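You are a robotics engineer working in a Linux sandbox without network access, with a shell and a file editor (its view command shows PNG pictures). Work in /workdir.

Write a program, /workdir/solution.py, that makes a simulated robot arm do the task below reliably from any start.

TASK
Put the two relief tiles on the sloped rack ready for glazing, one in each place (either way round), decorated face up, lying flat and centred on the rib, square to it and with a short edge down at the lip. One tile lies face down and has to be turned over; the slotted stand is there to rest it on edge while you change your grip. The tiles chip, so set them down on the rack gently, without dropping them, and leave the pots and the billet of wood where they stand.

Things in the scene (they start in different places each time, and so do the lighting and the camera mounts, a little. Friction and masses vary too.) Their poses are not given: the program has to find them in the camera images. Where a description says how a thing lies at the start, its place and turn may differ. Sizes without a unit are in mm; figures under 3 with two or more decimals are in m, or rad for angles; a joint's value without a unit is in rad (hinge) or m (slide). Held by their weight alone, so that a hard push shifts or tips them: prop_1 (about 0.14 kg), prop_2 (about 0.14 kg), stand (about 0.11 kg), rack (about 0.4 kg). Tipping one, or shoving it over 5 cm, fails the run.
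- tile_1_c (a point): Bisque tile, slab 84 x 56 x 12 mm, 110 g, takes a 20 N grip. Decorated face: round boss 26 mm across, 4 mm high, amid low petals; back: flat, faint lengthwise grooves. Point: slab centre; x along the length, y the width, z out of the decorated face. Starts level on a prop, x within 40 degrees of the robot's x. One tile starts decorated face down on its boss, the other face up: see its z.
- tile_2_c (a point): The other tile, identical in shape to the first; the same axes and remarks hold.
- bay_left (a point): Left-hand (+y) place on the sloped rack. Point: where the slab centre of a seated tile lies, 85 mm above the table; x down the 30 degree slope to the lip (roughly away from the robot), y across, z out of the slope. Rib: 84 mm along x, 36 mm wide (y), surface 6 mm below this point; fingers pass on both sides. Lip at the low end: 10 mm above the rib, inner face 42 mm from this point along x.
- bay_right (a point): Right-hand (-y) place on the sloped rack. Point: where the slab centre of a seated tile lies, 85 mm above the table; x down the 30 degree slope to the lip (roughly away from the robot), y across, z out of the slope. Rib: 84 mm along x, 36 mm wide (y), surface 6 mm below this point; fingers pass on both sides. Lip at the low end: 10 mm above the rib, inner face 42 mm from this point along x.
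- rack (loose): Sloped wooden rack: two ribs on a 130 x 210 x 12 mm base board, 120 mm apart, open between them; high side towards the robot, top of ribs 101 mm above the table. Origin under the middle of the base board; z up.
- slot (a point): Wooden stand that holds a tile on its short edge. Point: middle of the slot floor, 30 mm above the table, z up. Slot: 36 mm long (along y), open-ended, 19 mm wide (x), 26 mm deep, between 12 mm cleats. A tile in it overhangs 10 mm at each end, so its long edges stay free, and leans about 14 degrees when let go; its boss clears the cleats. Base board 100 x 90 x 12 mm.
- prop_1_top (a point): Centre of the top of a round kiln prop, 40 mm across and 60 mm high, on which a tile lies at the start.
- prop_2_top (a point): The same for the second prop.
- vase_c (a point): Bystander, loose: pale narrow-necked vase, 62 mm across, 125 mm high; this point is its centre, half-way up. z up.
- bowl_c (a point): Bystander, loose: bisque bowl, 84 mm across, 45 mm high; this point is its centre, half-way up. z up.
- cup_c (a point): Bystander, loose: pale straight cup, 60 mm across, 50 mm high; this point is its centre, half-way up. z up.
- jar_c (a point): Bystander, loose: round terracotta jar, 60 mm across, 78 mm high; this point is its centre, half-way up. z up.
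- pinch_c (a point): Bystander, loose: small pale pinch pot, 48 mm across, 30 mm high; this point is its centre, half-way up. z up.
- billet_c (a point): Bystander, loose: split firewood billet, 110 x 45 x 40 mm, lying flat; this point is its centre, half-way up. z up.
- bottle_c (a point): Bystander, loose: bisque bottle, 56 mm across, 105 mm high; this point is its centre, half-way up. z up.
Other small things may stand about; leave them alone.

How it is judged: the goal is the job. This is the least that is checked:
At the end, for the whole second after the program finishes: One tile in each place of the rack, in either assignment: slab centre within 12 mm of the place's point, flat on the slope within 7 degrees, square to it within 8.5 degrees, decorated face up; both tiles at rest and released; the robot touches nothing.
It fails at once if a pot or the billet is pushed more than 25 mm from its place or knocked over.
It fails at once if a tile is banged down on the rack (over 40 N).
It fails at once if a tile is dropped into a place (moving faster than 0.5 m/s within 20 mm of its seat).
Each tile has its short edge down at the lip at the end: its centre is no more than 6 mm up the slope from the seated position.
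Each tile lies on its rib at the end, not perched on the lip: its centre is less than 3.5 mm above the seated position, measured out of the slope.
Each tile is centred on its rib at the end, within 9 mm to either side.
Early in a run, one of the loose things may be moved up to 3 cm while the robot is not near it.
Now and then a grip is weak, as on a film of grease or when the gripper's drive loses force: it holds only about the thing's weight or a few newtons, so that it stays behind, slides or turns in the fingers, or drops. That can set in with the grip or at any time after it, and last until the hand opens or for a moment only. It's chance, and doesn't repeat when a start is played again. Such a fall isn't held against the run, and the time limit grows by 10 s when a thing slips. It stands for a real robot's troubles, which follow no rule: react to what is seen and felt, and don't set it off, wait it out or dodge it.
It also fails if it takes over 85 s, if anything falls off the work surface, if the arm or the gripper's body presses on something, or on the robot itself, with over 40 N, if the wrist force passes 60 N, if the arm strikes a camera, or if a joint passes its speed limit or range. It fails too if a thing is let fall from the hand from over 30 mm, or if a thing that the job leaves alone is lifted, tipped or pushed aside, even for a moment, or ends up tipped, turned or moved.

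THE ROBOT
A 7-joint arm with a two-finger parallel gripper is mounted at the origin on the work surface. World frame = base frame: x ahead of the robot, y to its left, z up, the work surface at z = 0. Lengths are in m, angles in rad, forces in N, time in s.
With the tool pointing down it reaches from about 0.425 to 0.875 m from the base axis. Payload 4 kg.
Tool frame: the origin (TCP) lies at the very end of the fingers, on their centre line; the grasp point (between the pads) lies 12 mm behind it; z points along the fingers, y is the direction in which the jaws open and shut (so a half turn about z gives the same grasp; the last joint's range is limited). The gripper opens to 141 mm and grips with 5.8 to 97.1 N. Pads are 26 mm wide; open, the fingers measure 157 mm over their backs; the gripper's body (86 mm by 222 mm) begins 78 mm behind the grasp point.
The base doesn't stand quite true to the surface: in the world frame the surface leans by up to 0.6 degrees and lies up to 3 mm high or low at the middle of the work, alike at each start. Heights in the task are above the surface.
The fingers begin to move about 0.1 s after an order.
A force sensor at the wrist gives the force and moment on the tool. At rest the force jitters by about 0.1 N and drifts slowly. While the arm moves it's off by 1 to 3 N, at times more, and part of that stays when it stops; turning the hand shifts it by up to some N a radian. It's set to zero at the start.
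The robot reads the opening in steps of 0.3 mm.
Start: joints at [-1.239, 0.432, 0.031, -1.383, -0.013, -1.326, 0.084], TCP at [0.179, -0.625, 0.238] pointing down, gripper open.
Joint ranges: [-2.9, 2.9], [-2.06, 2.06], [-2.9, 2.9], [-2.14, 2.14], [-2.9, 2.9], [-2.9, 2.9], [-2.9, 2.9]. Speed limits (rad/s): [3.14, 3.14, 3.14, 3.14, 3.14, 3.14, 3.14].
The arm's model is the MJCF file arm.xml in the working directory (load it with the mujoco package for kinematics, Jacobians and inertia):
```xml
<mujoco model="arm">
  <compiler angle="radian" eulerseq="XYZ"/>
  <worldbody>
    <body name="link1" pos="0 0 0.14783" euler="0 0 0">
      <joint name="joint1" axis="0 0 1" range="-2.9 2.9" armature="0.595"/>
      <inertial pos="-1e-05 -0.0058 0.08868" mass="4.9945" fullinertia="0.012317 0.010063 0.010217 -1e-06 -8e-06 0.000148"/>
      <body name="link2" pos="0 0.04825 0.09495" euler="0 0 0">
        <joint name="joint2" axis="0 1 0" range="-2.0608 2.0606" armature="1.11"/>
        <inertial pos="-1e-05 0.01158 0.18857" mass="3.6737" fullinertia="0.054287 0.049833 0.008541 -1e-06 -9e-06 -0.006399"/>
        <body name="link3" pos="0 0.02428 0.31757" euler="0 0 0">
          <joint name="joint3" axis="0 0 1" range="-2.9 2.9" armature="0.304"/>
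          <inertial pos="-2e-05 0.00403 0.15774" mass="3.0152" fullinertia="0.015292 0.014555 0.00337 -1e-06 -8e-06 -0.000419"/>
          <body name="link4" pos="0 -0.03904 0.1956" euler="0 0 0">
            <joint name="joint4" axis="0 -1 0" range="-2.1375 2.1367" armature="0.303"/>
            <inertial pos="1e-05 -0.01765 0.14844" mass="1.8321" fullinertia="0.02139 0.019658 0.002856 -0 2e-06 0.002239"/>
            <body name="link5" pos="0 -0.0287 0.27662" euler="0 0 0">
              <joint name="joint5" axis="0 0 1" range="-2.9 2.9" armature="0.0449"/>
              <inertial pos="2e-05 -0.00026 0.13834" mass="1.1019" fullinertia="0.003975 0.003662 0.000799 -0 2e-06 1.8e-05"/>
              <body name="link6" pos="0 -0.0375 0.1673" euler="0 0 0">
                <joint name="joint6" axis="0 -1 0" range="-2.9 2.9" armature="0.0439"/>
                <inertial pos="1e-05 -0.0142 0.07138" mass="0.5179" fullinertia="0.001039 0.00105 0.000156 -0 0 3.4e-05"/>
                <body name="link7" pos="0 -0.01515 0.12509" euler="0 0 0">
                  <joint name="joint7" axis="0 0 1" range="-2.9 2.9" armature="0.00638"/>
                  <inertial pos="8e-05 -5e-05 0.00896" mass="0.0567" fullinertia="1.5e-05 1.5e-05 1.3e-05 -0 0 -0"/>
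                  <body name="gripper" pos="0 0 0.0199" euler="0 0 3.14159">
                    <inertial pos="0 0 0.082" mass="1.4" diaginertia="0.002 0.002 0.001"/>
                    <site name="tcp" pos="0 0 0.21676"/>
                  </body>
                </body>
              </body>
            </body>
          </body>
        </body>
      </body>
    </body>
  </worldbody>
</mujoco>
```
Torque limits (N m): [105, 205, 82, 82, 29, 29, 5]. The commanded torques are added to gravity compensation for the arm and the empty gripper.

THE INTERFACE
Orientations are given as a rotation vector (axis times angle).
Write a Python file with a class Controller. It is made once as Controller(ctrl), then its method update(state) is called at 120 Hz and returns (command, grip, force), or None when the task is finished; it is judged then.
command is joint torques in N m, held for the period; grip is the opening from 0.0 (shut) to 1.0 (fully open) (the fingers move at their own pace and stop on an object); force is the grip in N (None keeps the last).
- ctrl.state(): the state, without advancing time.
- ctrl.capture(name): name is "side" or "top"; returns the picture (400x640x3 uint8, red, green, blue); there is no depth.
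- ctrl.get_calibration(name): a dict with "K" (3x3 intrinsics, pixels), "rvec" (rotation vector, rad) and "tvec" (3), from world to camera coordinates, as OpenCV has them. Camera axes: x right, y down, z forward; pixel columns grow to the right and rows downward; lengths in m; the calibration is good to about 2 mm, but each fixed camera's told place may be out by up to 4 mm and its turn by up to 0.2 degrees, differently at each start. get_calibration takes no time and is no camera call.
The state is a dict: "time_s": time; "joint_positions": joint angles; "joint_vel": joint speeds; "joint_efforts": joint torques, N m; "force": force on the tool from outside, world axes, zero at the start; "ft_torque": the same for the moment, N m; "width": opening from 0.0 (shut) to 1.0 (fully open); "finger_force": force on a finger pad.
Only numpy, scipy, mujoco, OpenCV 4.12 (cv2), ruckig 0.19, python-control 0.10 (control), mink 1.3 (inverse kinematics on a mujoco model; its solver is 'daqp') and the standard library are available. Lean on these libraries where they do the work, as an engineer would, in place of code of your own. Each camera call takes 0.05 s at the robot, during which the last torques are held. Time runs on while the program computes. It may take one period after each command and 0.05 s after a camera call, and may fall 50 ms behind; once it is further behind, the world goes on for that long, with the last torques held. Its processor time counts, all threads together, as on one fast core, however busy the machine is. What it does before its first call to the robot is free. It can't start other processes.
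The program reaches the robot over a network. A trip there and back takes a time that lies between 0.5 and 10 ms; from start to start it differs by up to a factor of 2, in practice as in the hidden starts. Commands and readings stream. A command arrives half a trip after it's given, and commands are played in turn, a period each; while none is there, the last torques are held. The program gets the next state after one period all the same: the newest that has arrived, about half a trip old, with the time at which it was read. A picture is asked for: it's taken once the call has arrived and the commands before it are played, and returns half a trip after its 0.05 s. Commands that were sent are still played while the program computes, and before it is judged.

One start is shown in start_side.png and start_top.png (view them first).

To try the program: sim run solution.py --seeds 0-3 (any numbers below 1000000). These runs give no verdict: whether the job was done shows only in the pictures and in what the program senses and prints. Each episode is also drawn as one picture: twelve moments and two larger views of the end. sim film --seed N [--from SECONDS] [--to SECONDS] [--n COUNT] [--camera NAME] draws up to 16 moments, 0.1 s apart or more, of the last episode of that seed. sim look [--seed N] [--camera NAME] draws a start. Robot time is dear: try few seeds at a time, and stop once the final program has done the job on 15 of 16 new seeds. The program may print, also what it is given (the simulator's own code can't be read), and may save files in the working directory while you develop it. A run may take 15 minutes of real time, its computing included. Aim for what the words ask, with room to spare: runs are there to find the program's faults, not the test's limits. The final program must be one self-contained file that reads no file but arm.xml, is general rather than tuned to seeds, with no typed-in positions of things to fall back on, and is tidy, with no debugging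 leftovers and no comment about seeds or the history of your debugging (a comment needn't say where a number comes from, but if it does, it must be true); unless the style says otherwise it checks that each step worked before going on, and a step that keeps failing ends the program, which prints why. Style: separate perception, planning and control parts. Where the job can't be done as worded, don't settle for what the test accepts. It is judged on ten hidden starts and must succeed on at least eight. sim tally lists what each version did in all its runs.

View /workdir/start_side.png

View /workdir/start_top.png

```bash
cd /workdir; ls -la; sim --help; sim run --help; sim film --help; sim look --help; nproc; python -V
```

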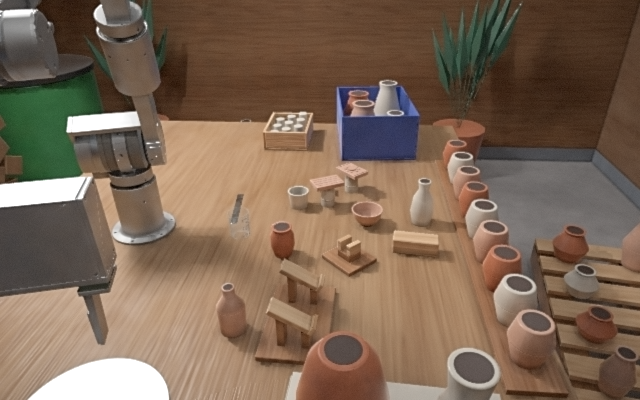

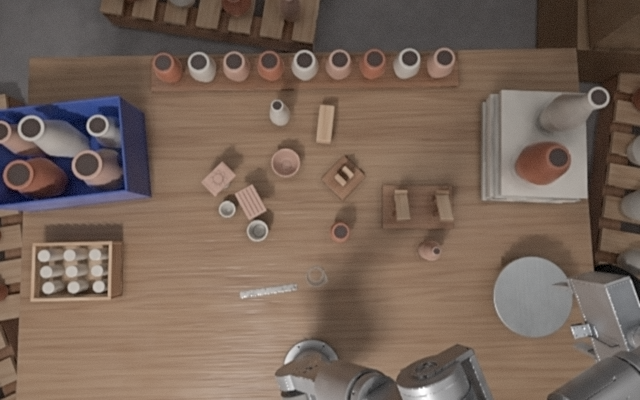

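```text
total 712
drwxr-xr-x  3 agent agent   4096 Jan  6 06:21 .
drwxr-xr-x 23 root  root    4096 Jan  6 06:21 ..
-rw-r--r--  1 agent agent   2415 Jan  1  1970 arm.xml
drwxr-xr-x  2 agent agent   4096 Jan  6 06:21 pics
-rw-r--r--  1 agent agent 352378 Jan  1  1970 start_side.png
-rw-r--r--  1 agent agent 354920 Jan  1  1970 start_top.png
usage: sim [-h] {run,look,film,tally} ...

positional arguments:
  {run,look,film,tally}

options:
  -h, --help            show this help message and exit
usage: sim run [-h] [--seeds SEEDS] [--film] program

positional arguments:
  program

options:
  -h, --help     show this help message and exit
  --seeds SEEDS
  --film
usage: sim film [-h] [--seed SEED] [--from START] [--to STOP] [--n N]
                [--camera CAMERA]

options:
  -h, --help       show this help message and exit
  --seed SEED
  --from START
  --to STOP
  --n N
  --camera CAMERA
usage: sim look [-h] [--seed SEED] [--camera CAMERA]

options:
  -h, --help       show this help message and exit
  --seed SEED
  --camera CAMERA
4
Python 3.13.15
```

```bash
cd /workdir; mkdir -p data dev; sim look --seed 1; ls pics; sim tally
cat > dev/grab.py <<'E'
import numpy as np, pickle, time, os
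class Controller:
    def __init__(s, ctrl):
        d={}
        for n in ('top','side'):
            d[n]=[ctrl.capture(n) for _ in range(3)]; d[n+'_cal']=ctrl.get_calibration(n)
        d['state']=ctrl.state()
        i=0
        while os.path.exists(f'/workdir/data/g{i}.pkl'): i+=1
        pickle.dump(d,open(f'/workdir/data/g{i}.pkl','wb'))
        print(i,d['top_cal'],d['side_cal'],d['state'])
    def update(s,st): return None
E
time sim run dev/grab.py --seeds 0-1; ls data pics; python -c "import numba" ; pip list 2>/dev/null
```

```text
picture: /workdir/pics/look_1.png
look_1.png
no runs yet
seed 0: ran (1.61 s)
  peaks (forces smoothed over 0.04 s; joint_speed as a share of its limit): {'wrist_N': 1.63, 'joint_speed': 0.01}
  printed:
    1 {'K': array([[415.1443846 ,   0.        , 321.48922683],
           [  0.        , 415.1443846 , 197.75193374],
           [  0.        ,   0.        ,   1.        ]]), 'rvec': array([ 2.1824834 , -2.15458703,  0.12451529]), 'tvec': array([-0.03574428,  0.49593086,  1.1805953 ])} {'K': array([[465.54320576,   0.        , 323.38552541],
           [  0.        , 465.54320576, 203.39852644],
           [  0.        ,   0.        ,   1.        ]]), 'rvec': array([ 2.12696027,  0.07274691, -0.05801907]), 'tvec': array([-0.48875864,  0.03656408,  1.25619409])} {'time_s': 0.3083, 'joint_positions': array([-1.24219927,  0.43723306,  0.0341484 , -1.38813636, -0.00994552,
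           -1.32351798,  0.08550086]), 'joint_vel': array([-0.00056988,  0.00068284,  0.00057182, -0.00094861, -0.00029348,
           -0.00011578,  0.00057252]), 'joint_efforts': array([ 1.11892444e-01, -3.48702718e+01, -1.37669819e+00,  1.51844605e+01,
           -9.71207314e-01, -9.62725911e-03,  2.75002145e-02]), 'force': array([-0.14094802, -0.23524498,  1.45381639]), 'ft_torque': array([-0.02753057,  0.01809299, -0.01382172]), 'finger_force': 0.0, 'width': 1.0002348420153715}
seed 1: ran (1.61 s)
  peaks (forces smoothed over 0.04 s; joint_speed as a share of its limit): {'wrist_N': 1.63, 'joint_speed': 0.01}
  printed:
    0 {'K': array([[415.1443846 ,   0.        , 321.48922683],
           [  0.        , 415.1443846 , 197.75193374],
           [  0.        ,   0.        ,   1.        ]]), 'rvec': array([ 2.1968453 , -2.16168201,  0.15828407]), 'tvec': array([-0.04937646,  0.49975238,  1.16147223])} {'K': array([[465.54320576,   0.        , 323.38552541],
           [  0.        , 465.54320576, 203.39852644],
           [  0.        ,   0.        ,   1.        ]]), 'rvec': array([ 2.10841203,  0.11201657, -0.0745147 ]), 'tvec': array([-0.47093448,  0.0413926 ,  1.26989956])} {'time_s': 0.3083, 'joint_positions': array([-1.24219977,  0.43723288,  0.03414917, -1.3881362 , -0.00994478,
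           -1.32352403,  0.08549961]), 'joint_vel': array([-5.14228311e-04,  5.70552296e-04,  1.72544532e-05,  4.98069370e-04,
           -5.91799578e-04, -1.87679263e-04, -4.40961143e-04]), 'joint_efforts': array([  0.11837173, -34.78920054,  -1.42794338,  15.15587749,
            -0.93759297,  -0.0658996 ,   0.0356881 ]), 'force': array([-0.01595632,  0.19710266,  1.46350539]), 'ft_torque': array([-0.01814691,  0.01333474, -0.00457547]), 'finger_force': 0.0, 'width': 1.0002348420153715}
2 run
data:
g0.pkl
g1.pkl

pics:
look_1.png

real	0m10.127s
user	0m0.081s
sys	0m0.036s
Traceback (most recent call last):
  File "<string>", line 1, in <module>
    import numba
ModuleNotFoundError: No module named 'numba'
```

```bash
cd /workdir; rm data/*; cat > dev/grab.py <<'E'
import numpy as np, pickle, time, os
class Controller:
    def __init__(s, ctrl):
        d={}
        for n in ('top','side'):
            d[n]=[ctrl.capture(n) for _ in range(4)]; d[n+'_cal']=ctrl.get_calibration(n)
        d['state']=ctrl.state()
        i=int(abs(d['top_cal']['tvec'][0])*1e8)
        pickle.dump(d,open(f'/workdir/data/h{i}.pkl','wb'))
        print('ID',i)
    def update(s,st): return None
E
cat > dev/grab.sh <<'E'
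sim run dev/grab.py --seeds $1 | awk '/^seed/{s=$2; sub(":","",s)} /ID/{print "mv data/h"$2".pkl data/g"s".pkl"}' | sh
E
sh dev/grab.sh 0-15; ls data
cat > dev/mont.py <<'E'
import pickle,cv2,numpy as np
for cam,(x0,y0,x1,y1) in (('top',(150,80,490,300)),('side',(190,140,490,380))):
  for k in range(2):
    ims=[]
    for s in range(k*6,k*6+6):
        d=pickle.load(open(f'data/g{s}.pkl','rb'))
        im=np.mean(d[cam],0)
        if k==0: print(cam,np.std(np.array(d[cam],float),0,ddof=1).mean())
        ims.append(cv2.resize(im[y0:y1,x0:x1,::-1].astype(np.uint8),None,fx=2,fy=2,interpolation=cv2.INTER_CUBIC))
    cv2.imwrite(f'pics/m_{cam}{k}.png',np.vstack([np.hstack(ims[:3]),np.hstack(ims[3:])]))
E
python dev/mont.py
```

View /workdir/pics/m_top0.png

View /workdir/pics/m_side0.png

View /workdir/pics/m_top1.png

```text
g0.pkl
g1.pkl
g10.pkl
g11.pkl
g12.pkl
g13.pkl
g14.pkl
g15.pkl
g2.pkl
g3.pkl
g4.pkl
g5.pkl
g6.pkl
g7.pkl
g8.pkl
g9.pkl
top 1.8081883803704095
top 1.8570924391814447
top 1.7507081967440596
top 1.8076127728862563
top 1.8714836098645082
top 1.8233874019426755
side 1.4747242750723393
side 1.4431670356003579
side 1.590458933204326
side 1.5220167133201727
side 1.4802527055845915
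side 1.5216169378188158
```

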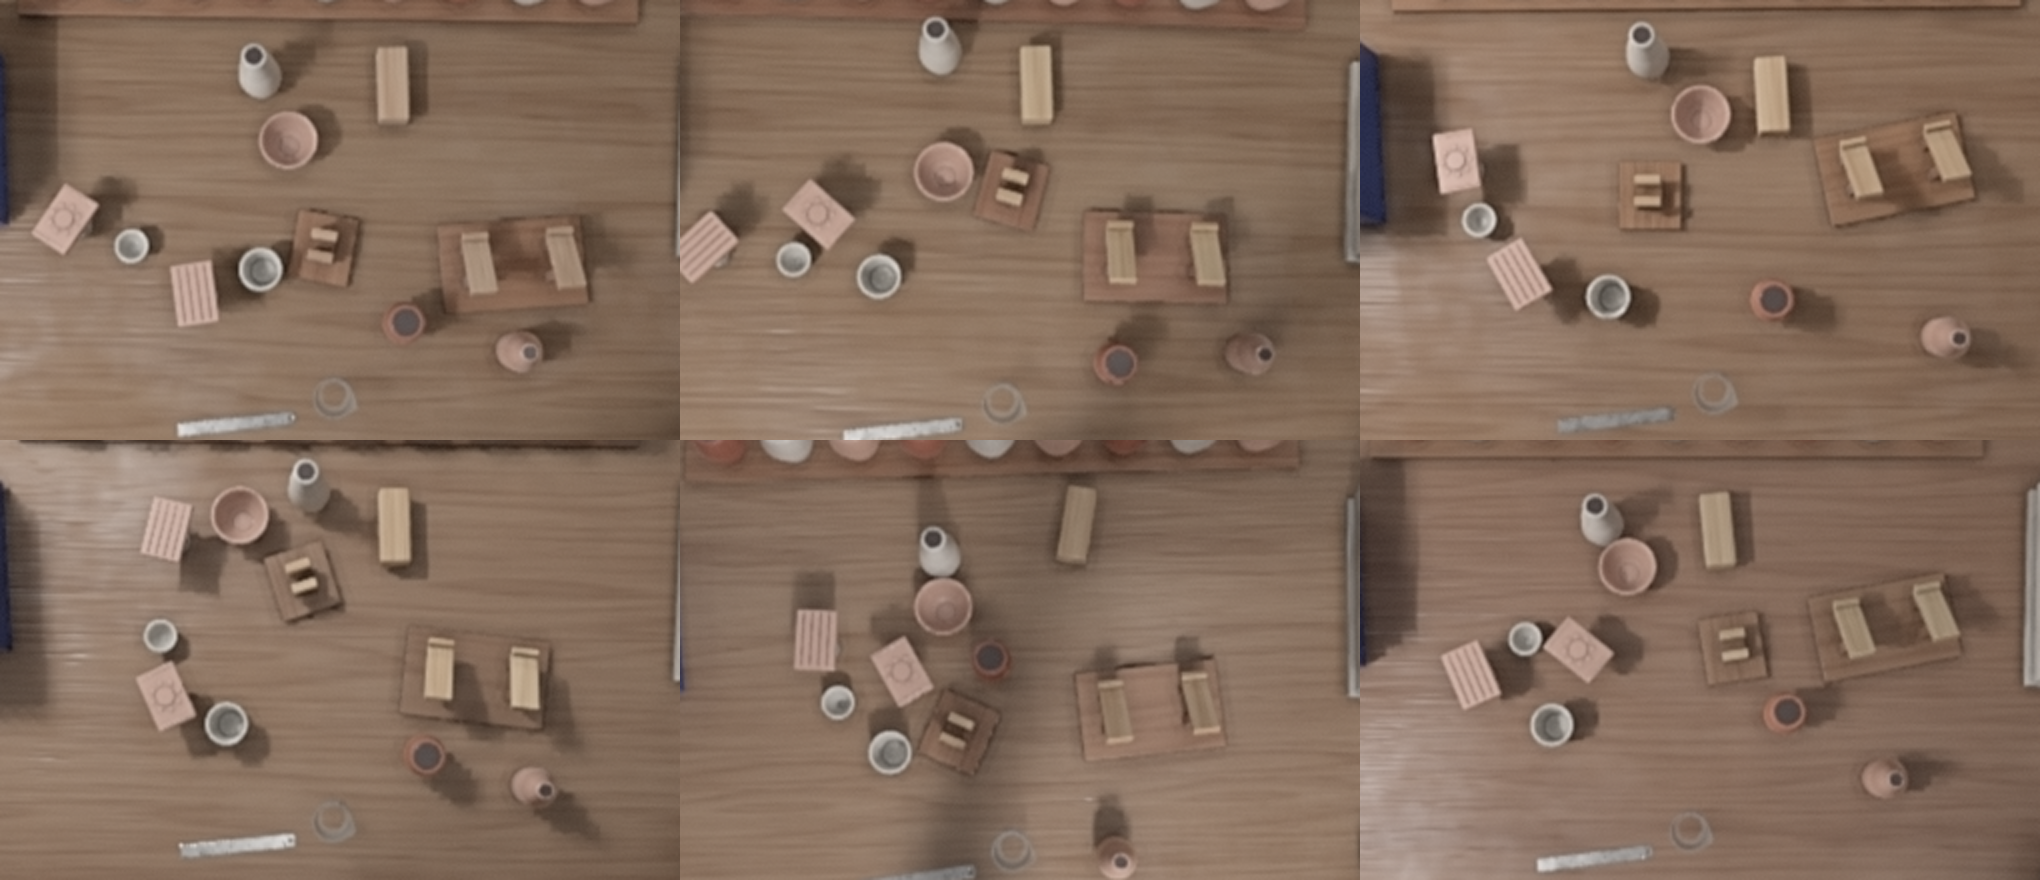

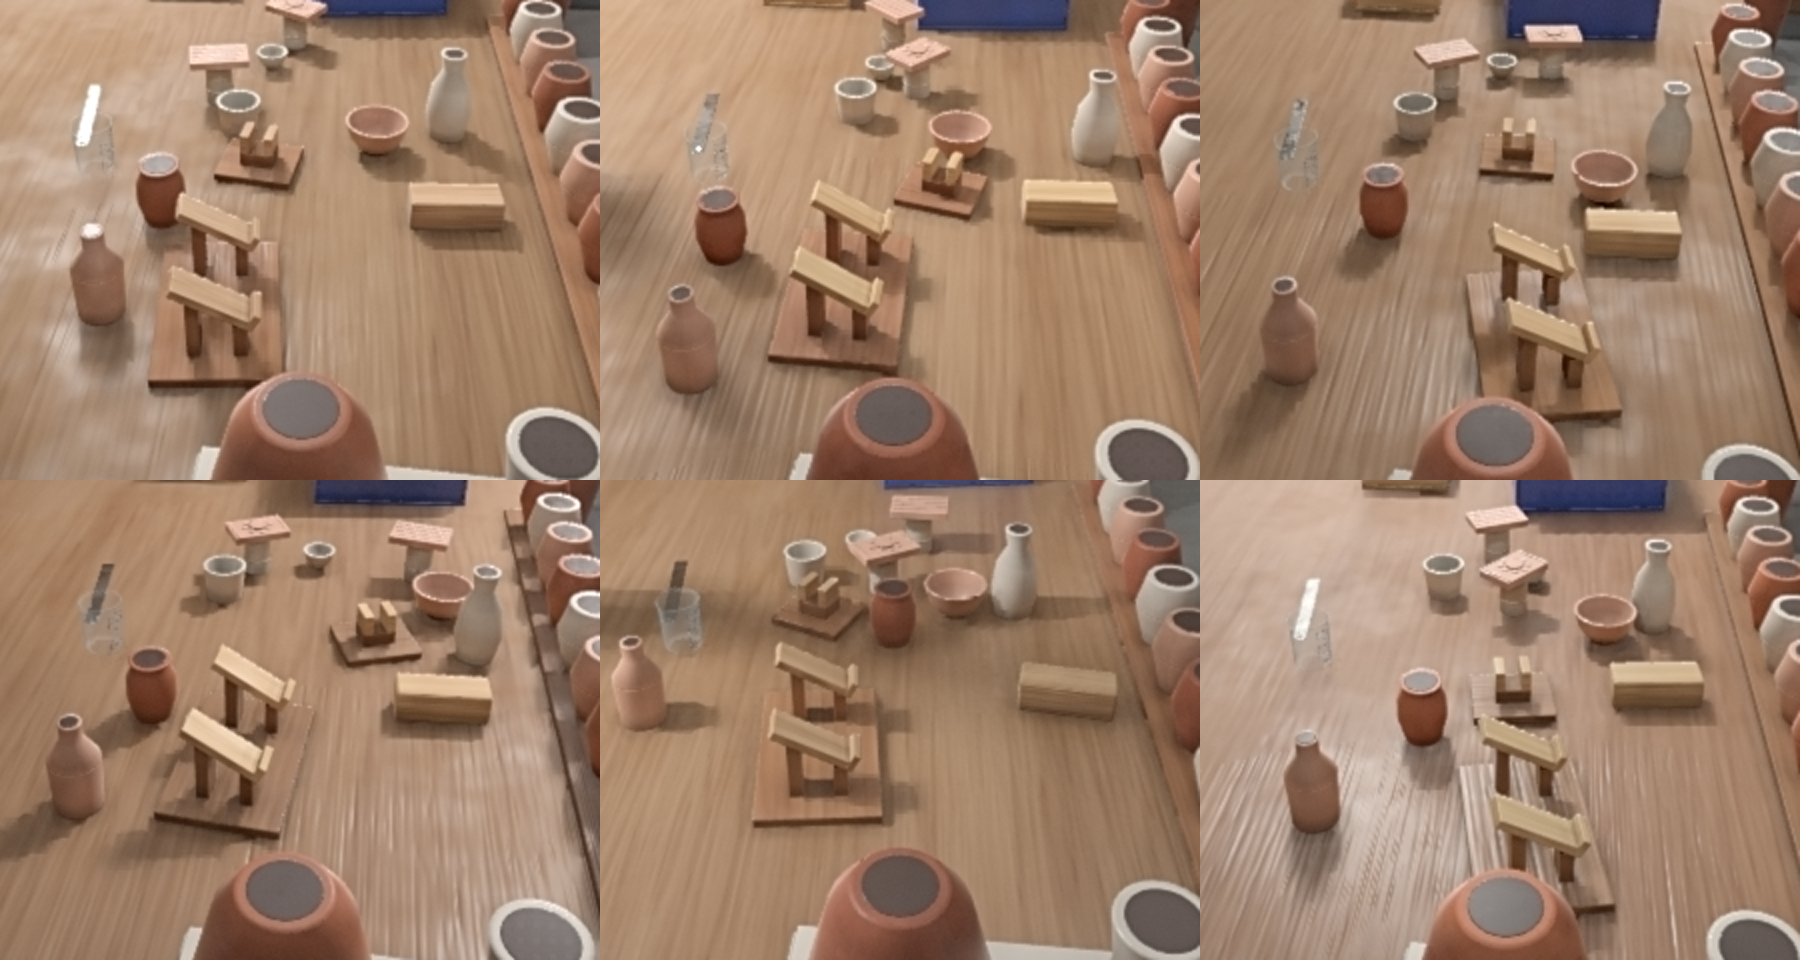

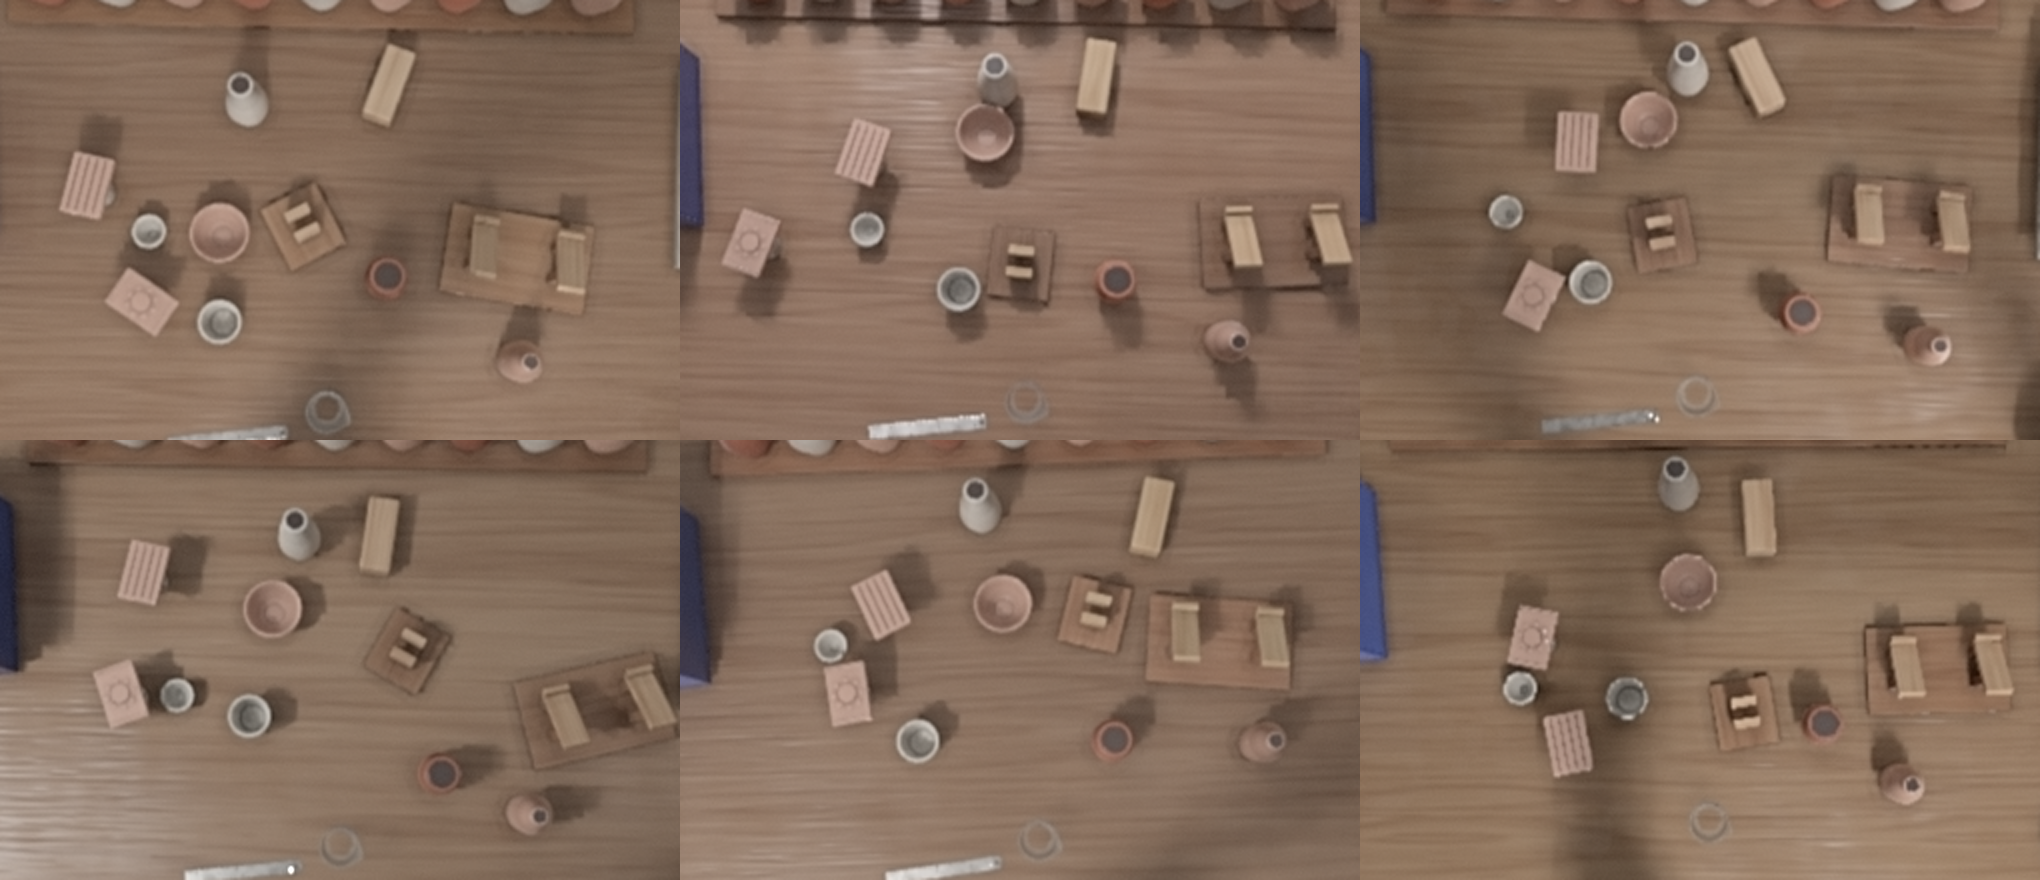

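```bash
cd /workdir; cat > dev/zoom.py <<'E'
import pickle,cv2,numpy as np
rows=[]
for s in (1,2):
    d=pickle.load(open(f'data/g{s}.pkl','rb'))
    for cam in ('top','side'):
        c=d[cam+'_cal'];R=cv2.Rodrigues(c['rvec'])[0];print(cam,-R.T@c['tvec'],R[2])
d=pickle.load(open(f'data/g2.pkl','rb'))
z=lambda im,x0,y0,x1,y1,f:cv2.resize(np.mean(im,0)[y0:y1,x0:x1,::-1].astype(np.uint8),None,fx=f,fy=f,interpolation=cv2.INTER_CUBIC)
cv2.imwrite('pics/z1.png',z(d['side'],210,140,450,360,6))
cv2.imwrite('pics/z2.png',z(d['top'],180,85,470,270,6))
E
python dev/zoom.py
```

View /workdir/pics/z1.png

View /workdir/pics/z2.png

View /workdir/pics/look_1.png

```text
top [ 0.36740567 -0.00284053  1.21087292] [ 0.11181013 -0.03231875 -0.9932039 ]
side [ 0.59140719 -1.00897783  0.68435283] [-0.0987767   0.85215498 -0.51388233]
top [ 0.36347019 -0.03054909  1.21008802] [ 0.10430419  0.02321101 -0.99427455]
side [ 0.57586289 -0.99924439  0.6920717 ] [-0.07343857  0.85560682 -0.51239022]
```

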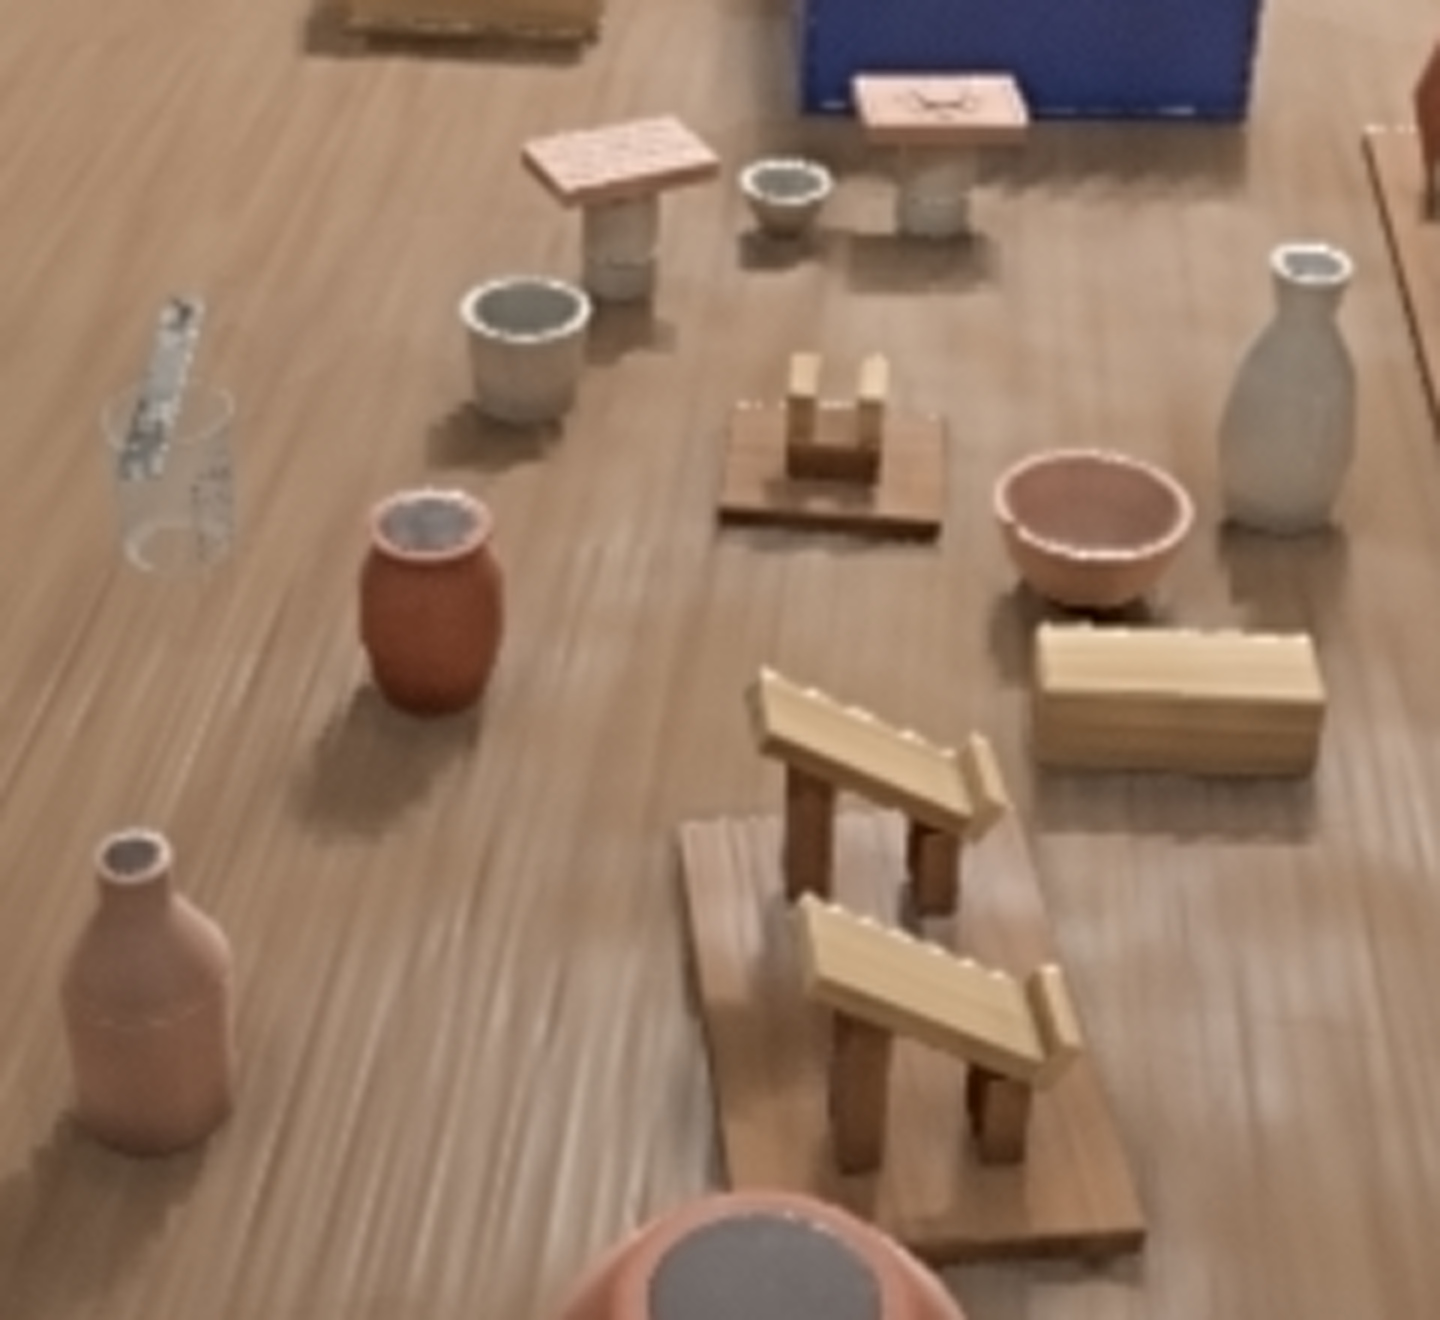

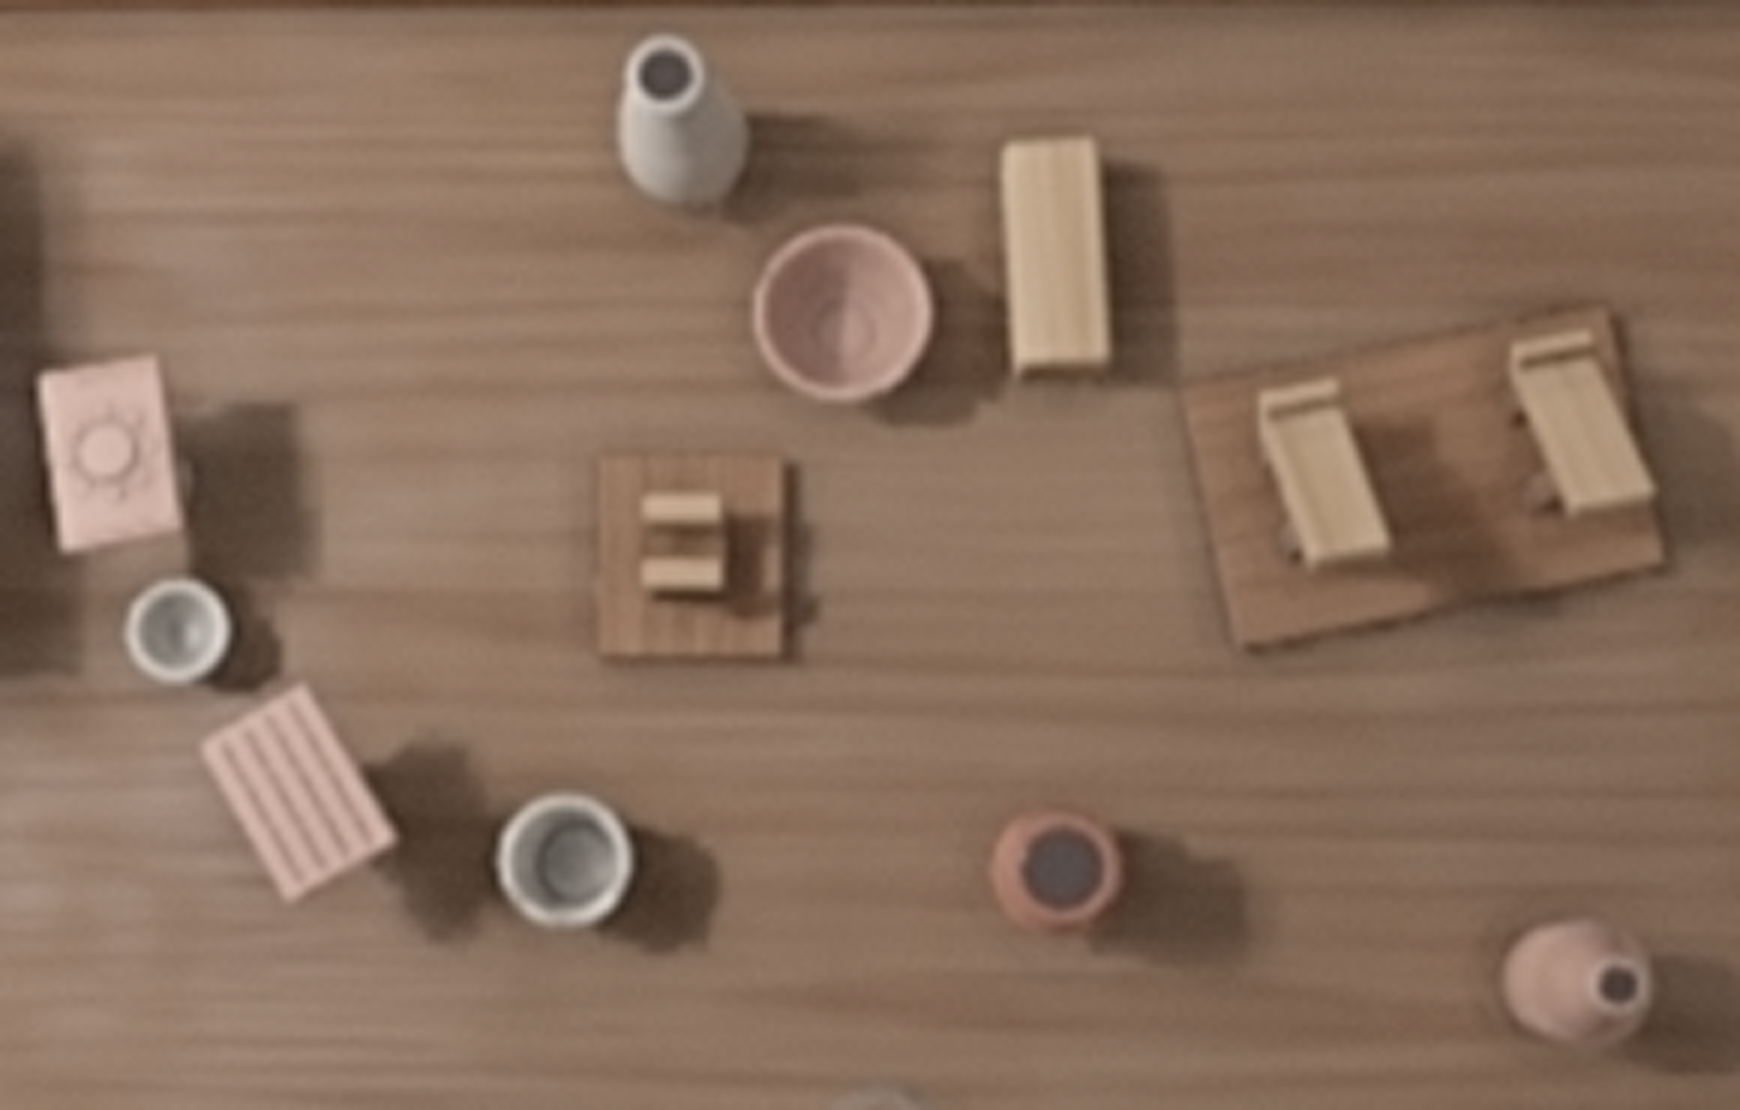

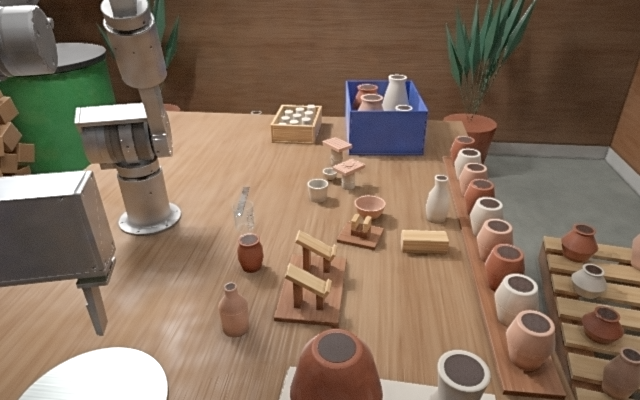

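```bash
cd /workdir; cat > dev/t1.py <<'E'
import numpy as np, pickle, mujoco, time
from scipy.spatial.transform import Rotation as Ro
m=mujoco.MjModel.from_xml_path('arm.xml'); d=mujoco.MjData(m)
def fk(q):
    d.qpos[:]=q; mujoco.mj_kinematics(m,d); mujoco.mj_comPos(m,d)
    J=np.zeros((6,7)); mujoco.mj_jacSite(m,d,J[:3],J[3:],0)
    return d.site_xpos[0].copy(), d.site_xmat[0].reshape(3,3).copy(),J
def ik(p,R,q):
    q=q.copy()
    for i in range(200):
        a,b,J=fk(q); e=np.r_[p-a,Ro.from_matrix(R@b.T).as_rotvec()]
        J[:,2]*=0
        dq=J.T@np.linalg.solve(J@J.T+1e-4*np.eye(6),e); q+=dq*min(1,.2/abs(dq).max())
    return q
q0=np.array([-1.239, 0.432, 0.031, -1.383, -0.013, -1.326, 0.084])
print(fk(q0)[:2])
qs=[];qn=np.array([0,.43,0,-1.38,0,-1.33,0.]);R0=fk(qn)[1];print(R0)
for p,yaw,th in (((.6,-.25,.24),0,0),((.62,0,.22),90,0),((.6,.25,.2),90,0),((.6,.25,.2),45,0),((.6,.25,.2),0,-40),((.7,0,.22),0,40),((.6,0,.22),0,-45)):
    qs.append(ik(np.array(p),Ro.from_euler('yz',[-th,yaw],degrees=True).as_matrix()@R0,qn))
print(np.round(qs,2))
class Controller:
    def __init__(s,c):
        s.c=c; s.st=c.state(); s.log=[]; s.pics=[]; s.I=np.zeros(7); s.g=s.run()
    def servo(s,q,v,a):
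        st=s.st; d.qpos[:]=st['joint_positions']; d.qvel[:]=v; m.opt.gravity[:]=0; mujoco.mj_forward(m,d)
        M=np.zeros((7,7)); mujoco.mj_fullM(m,M,d.qM) if False else None
        for i in range(7): mujoco.mj_mulM(m,d,M[i],np.eye(7)[i])
        e=q-st['joint_positions']; ev=v-st['joint_vel']
        w=22
        s.I+=M@e*w*w*4/120
        ff=M@a+d.qfrc_bias
        tau=ff+M@(w*w*e+1.6*w*ev)+s.I
        s.log.append(np.r_[st['time_s'],q,v,st['joint_positions'],st['joint_vel'],tau,ff,st['force'],st['ft_torque'],st['width'],st['finger_force'],st['joint_efforts']])
        return tau,s.grip,15
    def run(s):
        q=s.st['joint_positions'].copy(); s.grip=1
        for k,q1 in enumerate(qs):
            T=max(1.5,abs(q1-q).max()*1.4); t0=s.st['time_s']
            s.grip=[.6,.6,.6,.6,0,.6,.6][k]
            while s.st['time_s']-t0<T+1:
                u=min(1,(s.st['time_s']-t0)/T); D=q1-q
                yield s.servo(q+D*(10*u**3-15*u**4+6*u**5),D*(30*u**2-60*u**3+30*u**4)/T,D*(60*u-180*u*u+120*u**3)/T/T)
            q=q1
            s.pics.append(dict(top=[s.c.capture('top')],side=[s.c.capture('side')],top_cal=s.c.get_calibration('top'),side_cal=s.c.get_calibration('side'),state=s.st))
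            if k in(2,5):
                t=time.process_time()
                while time.process_time()-t<1: pass
            for i in range(40): yield s.servo(q,0*q,0*q)
        pickle.dump((np.array(s.log),s.pics),open('/workdir/data/t1_%d.pkl'%int(abs(s.pics[0]['top_cal']['tvec'][0])*1e4),'wb'))
    def update(s,st):
        s.st=st; return next(s.g,None)
E
time sim run dev/t1.py --seeds 0-1; ls data pics; python -c "import mujoco;print(mujoco.__version__);import matplotlib"
```

```text
seed 0: ran (24.79 s, 0.41 s of it while the program computed)
  peaks (forces smoothed over 0.04 s; joint_speed as a share of its limit): {'wrist_N': 10.52, 'joint_speed': 0.5}
  printed:
    (array([ 0.1792076 , -0.62496566,  0.23891224]), array([[ 2.75483864e-01, -9.61305495e-01,  6.21872437e-04],
           [-9.61305393e-01, -2.75484233e-01, -6.15566705e-04],
           [ 7.63063707e-04, -4.28230633e-04, -9.99999617e-01]]))
    [[ 9.99998732e-01  2.65358643e-06  1.59265292e-03]
     [ 2.65358979e-06 -1.00000000e+00  0.00000000e+00]
     [ 1.59265292e-03  4.22624752e-09 -9.99998732e-01]]
    [[-0.32  0.44  0.   -1.38  0.   -1.33 -0.32]
     [ 0.08  0.39  0.   -1.49  0.   -1.26 -1.49]
     [ 0.47  0.46  0.   -1.44  0.   -1.25 -1.1 ]
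     [ 0.47  0.46  0.   -1.44  0.   -1.25 -0.32]
     [ 0.34  0.98  0.   -0.67  0.26 -2.14  0.41]
     [ 0.1   0.19  0.   -2.01 -0.26 -0.25  0.32]
     [ 0.06  0.94  0.   -0.78  0.05 -2.21  0.07]]
seed 1: ran (24.79 s, 0.41 s of it while the program computed)
  peaks (forces smoothed over 0.04 s; joint_speed as a share of its limit): {'wrist_N': 21.89, 'joint_speed': 0.52}
  printed:
    (array([ 0.1792076 , -0.62496566,  0.23891224]), array([[ 2.75483864e-01, -9.61305495e-01,  6.21872437e-04],
           [-9.61305393e-01, -2.75484233e-01, -6.15566705e-04],
           [ 7.63063707e-04, -4.28230633e-04, -9.99999617e-01]]))
    [[ 9.99998732e-01  2.65358643e-06  1.59265292e-03]
     [ 2.65358979e-06 -1.00000000e+00  0.00000000e+00]
     [ 1.59265292e-03  4.22624752e-09 -9.99998732e-01]]
    [[-0.32  0.44  0.   -1.38  0.   -1.33 -0.32]
     [ 0.08  0.39  0.   -1.49  0.   -1.26 -1.49]
     [ 0.47  0.46  0.   -1.44  0.   -1.25 -1.1 ]
     [ 0.47  0.46  0.   -1.44  0.   -1.25 -0.32]
     [ 0.34  0.98  0.   -0.67  0.26 -2.14  0.41]
     [ 0.1   0.19  0.   -2.01 -0.26 -0.25  0.32]
     [ 0.06  0.94  0.   -0.78  0.05 -2.21  0.07]]
seed 0 drawn, picture: /workdir/pics/film_20_0.png
seed 1 drawn, picture: /workdir/pics/film_20_1.png
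2 run
data:
g0.pkl
g1.pkl
g10.pkl
g11.pkl
g12.pkl
g13.pkl
g14.pkl
g15.pkl
g2.pkl
g3.pkl
g4.pkl
g5.pkl
g6.pkl
g7.pkl
g8.pkl
g9.pkl
t1_357.pkl
t1_493.pkl

pics:
film_20_0.png
film_20_1.png
look_1.png
m_side0.png
m_side1.png
m_top0.png
m_top1.png
z1.png
z2.png
3.10.0

real	1m17.048s
user	0m0.067s
sys	0m0.032s
```

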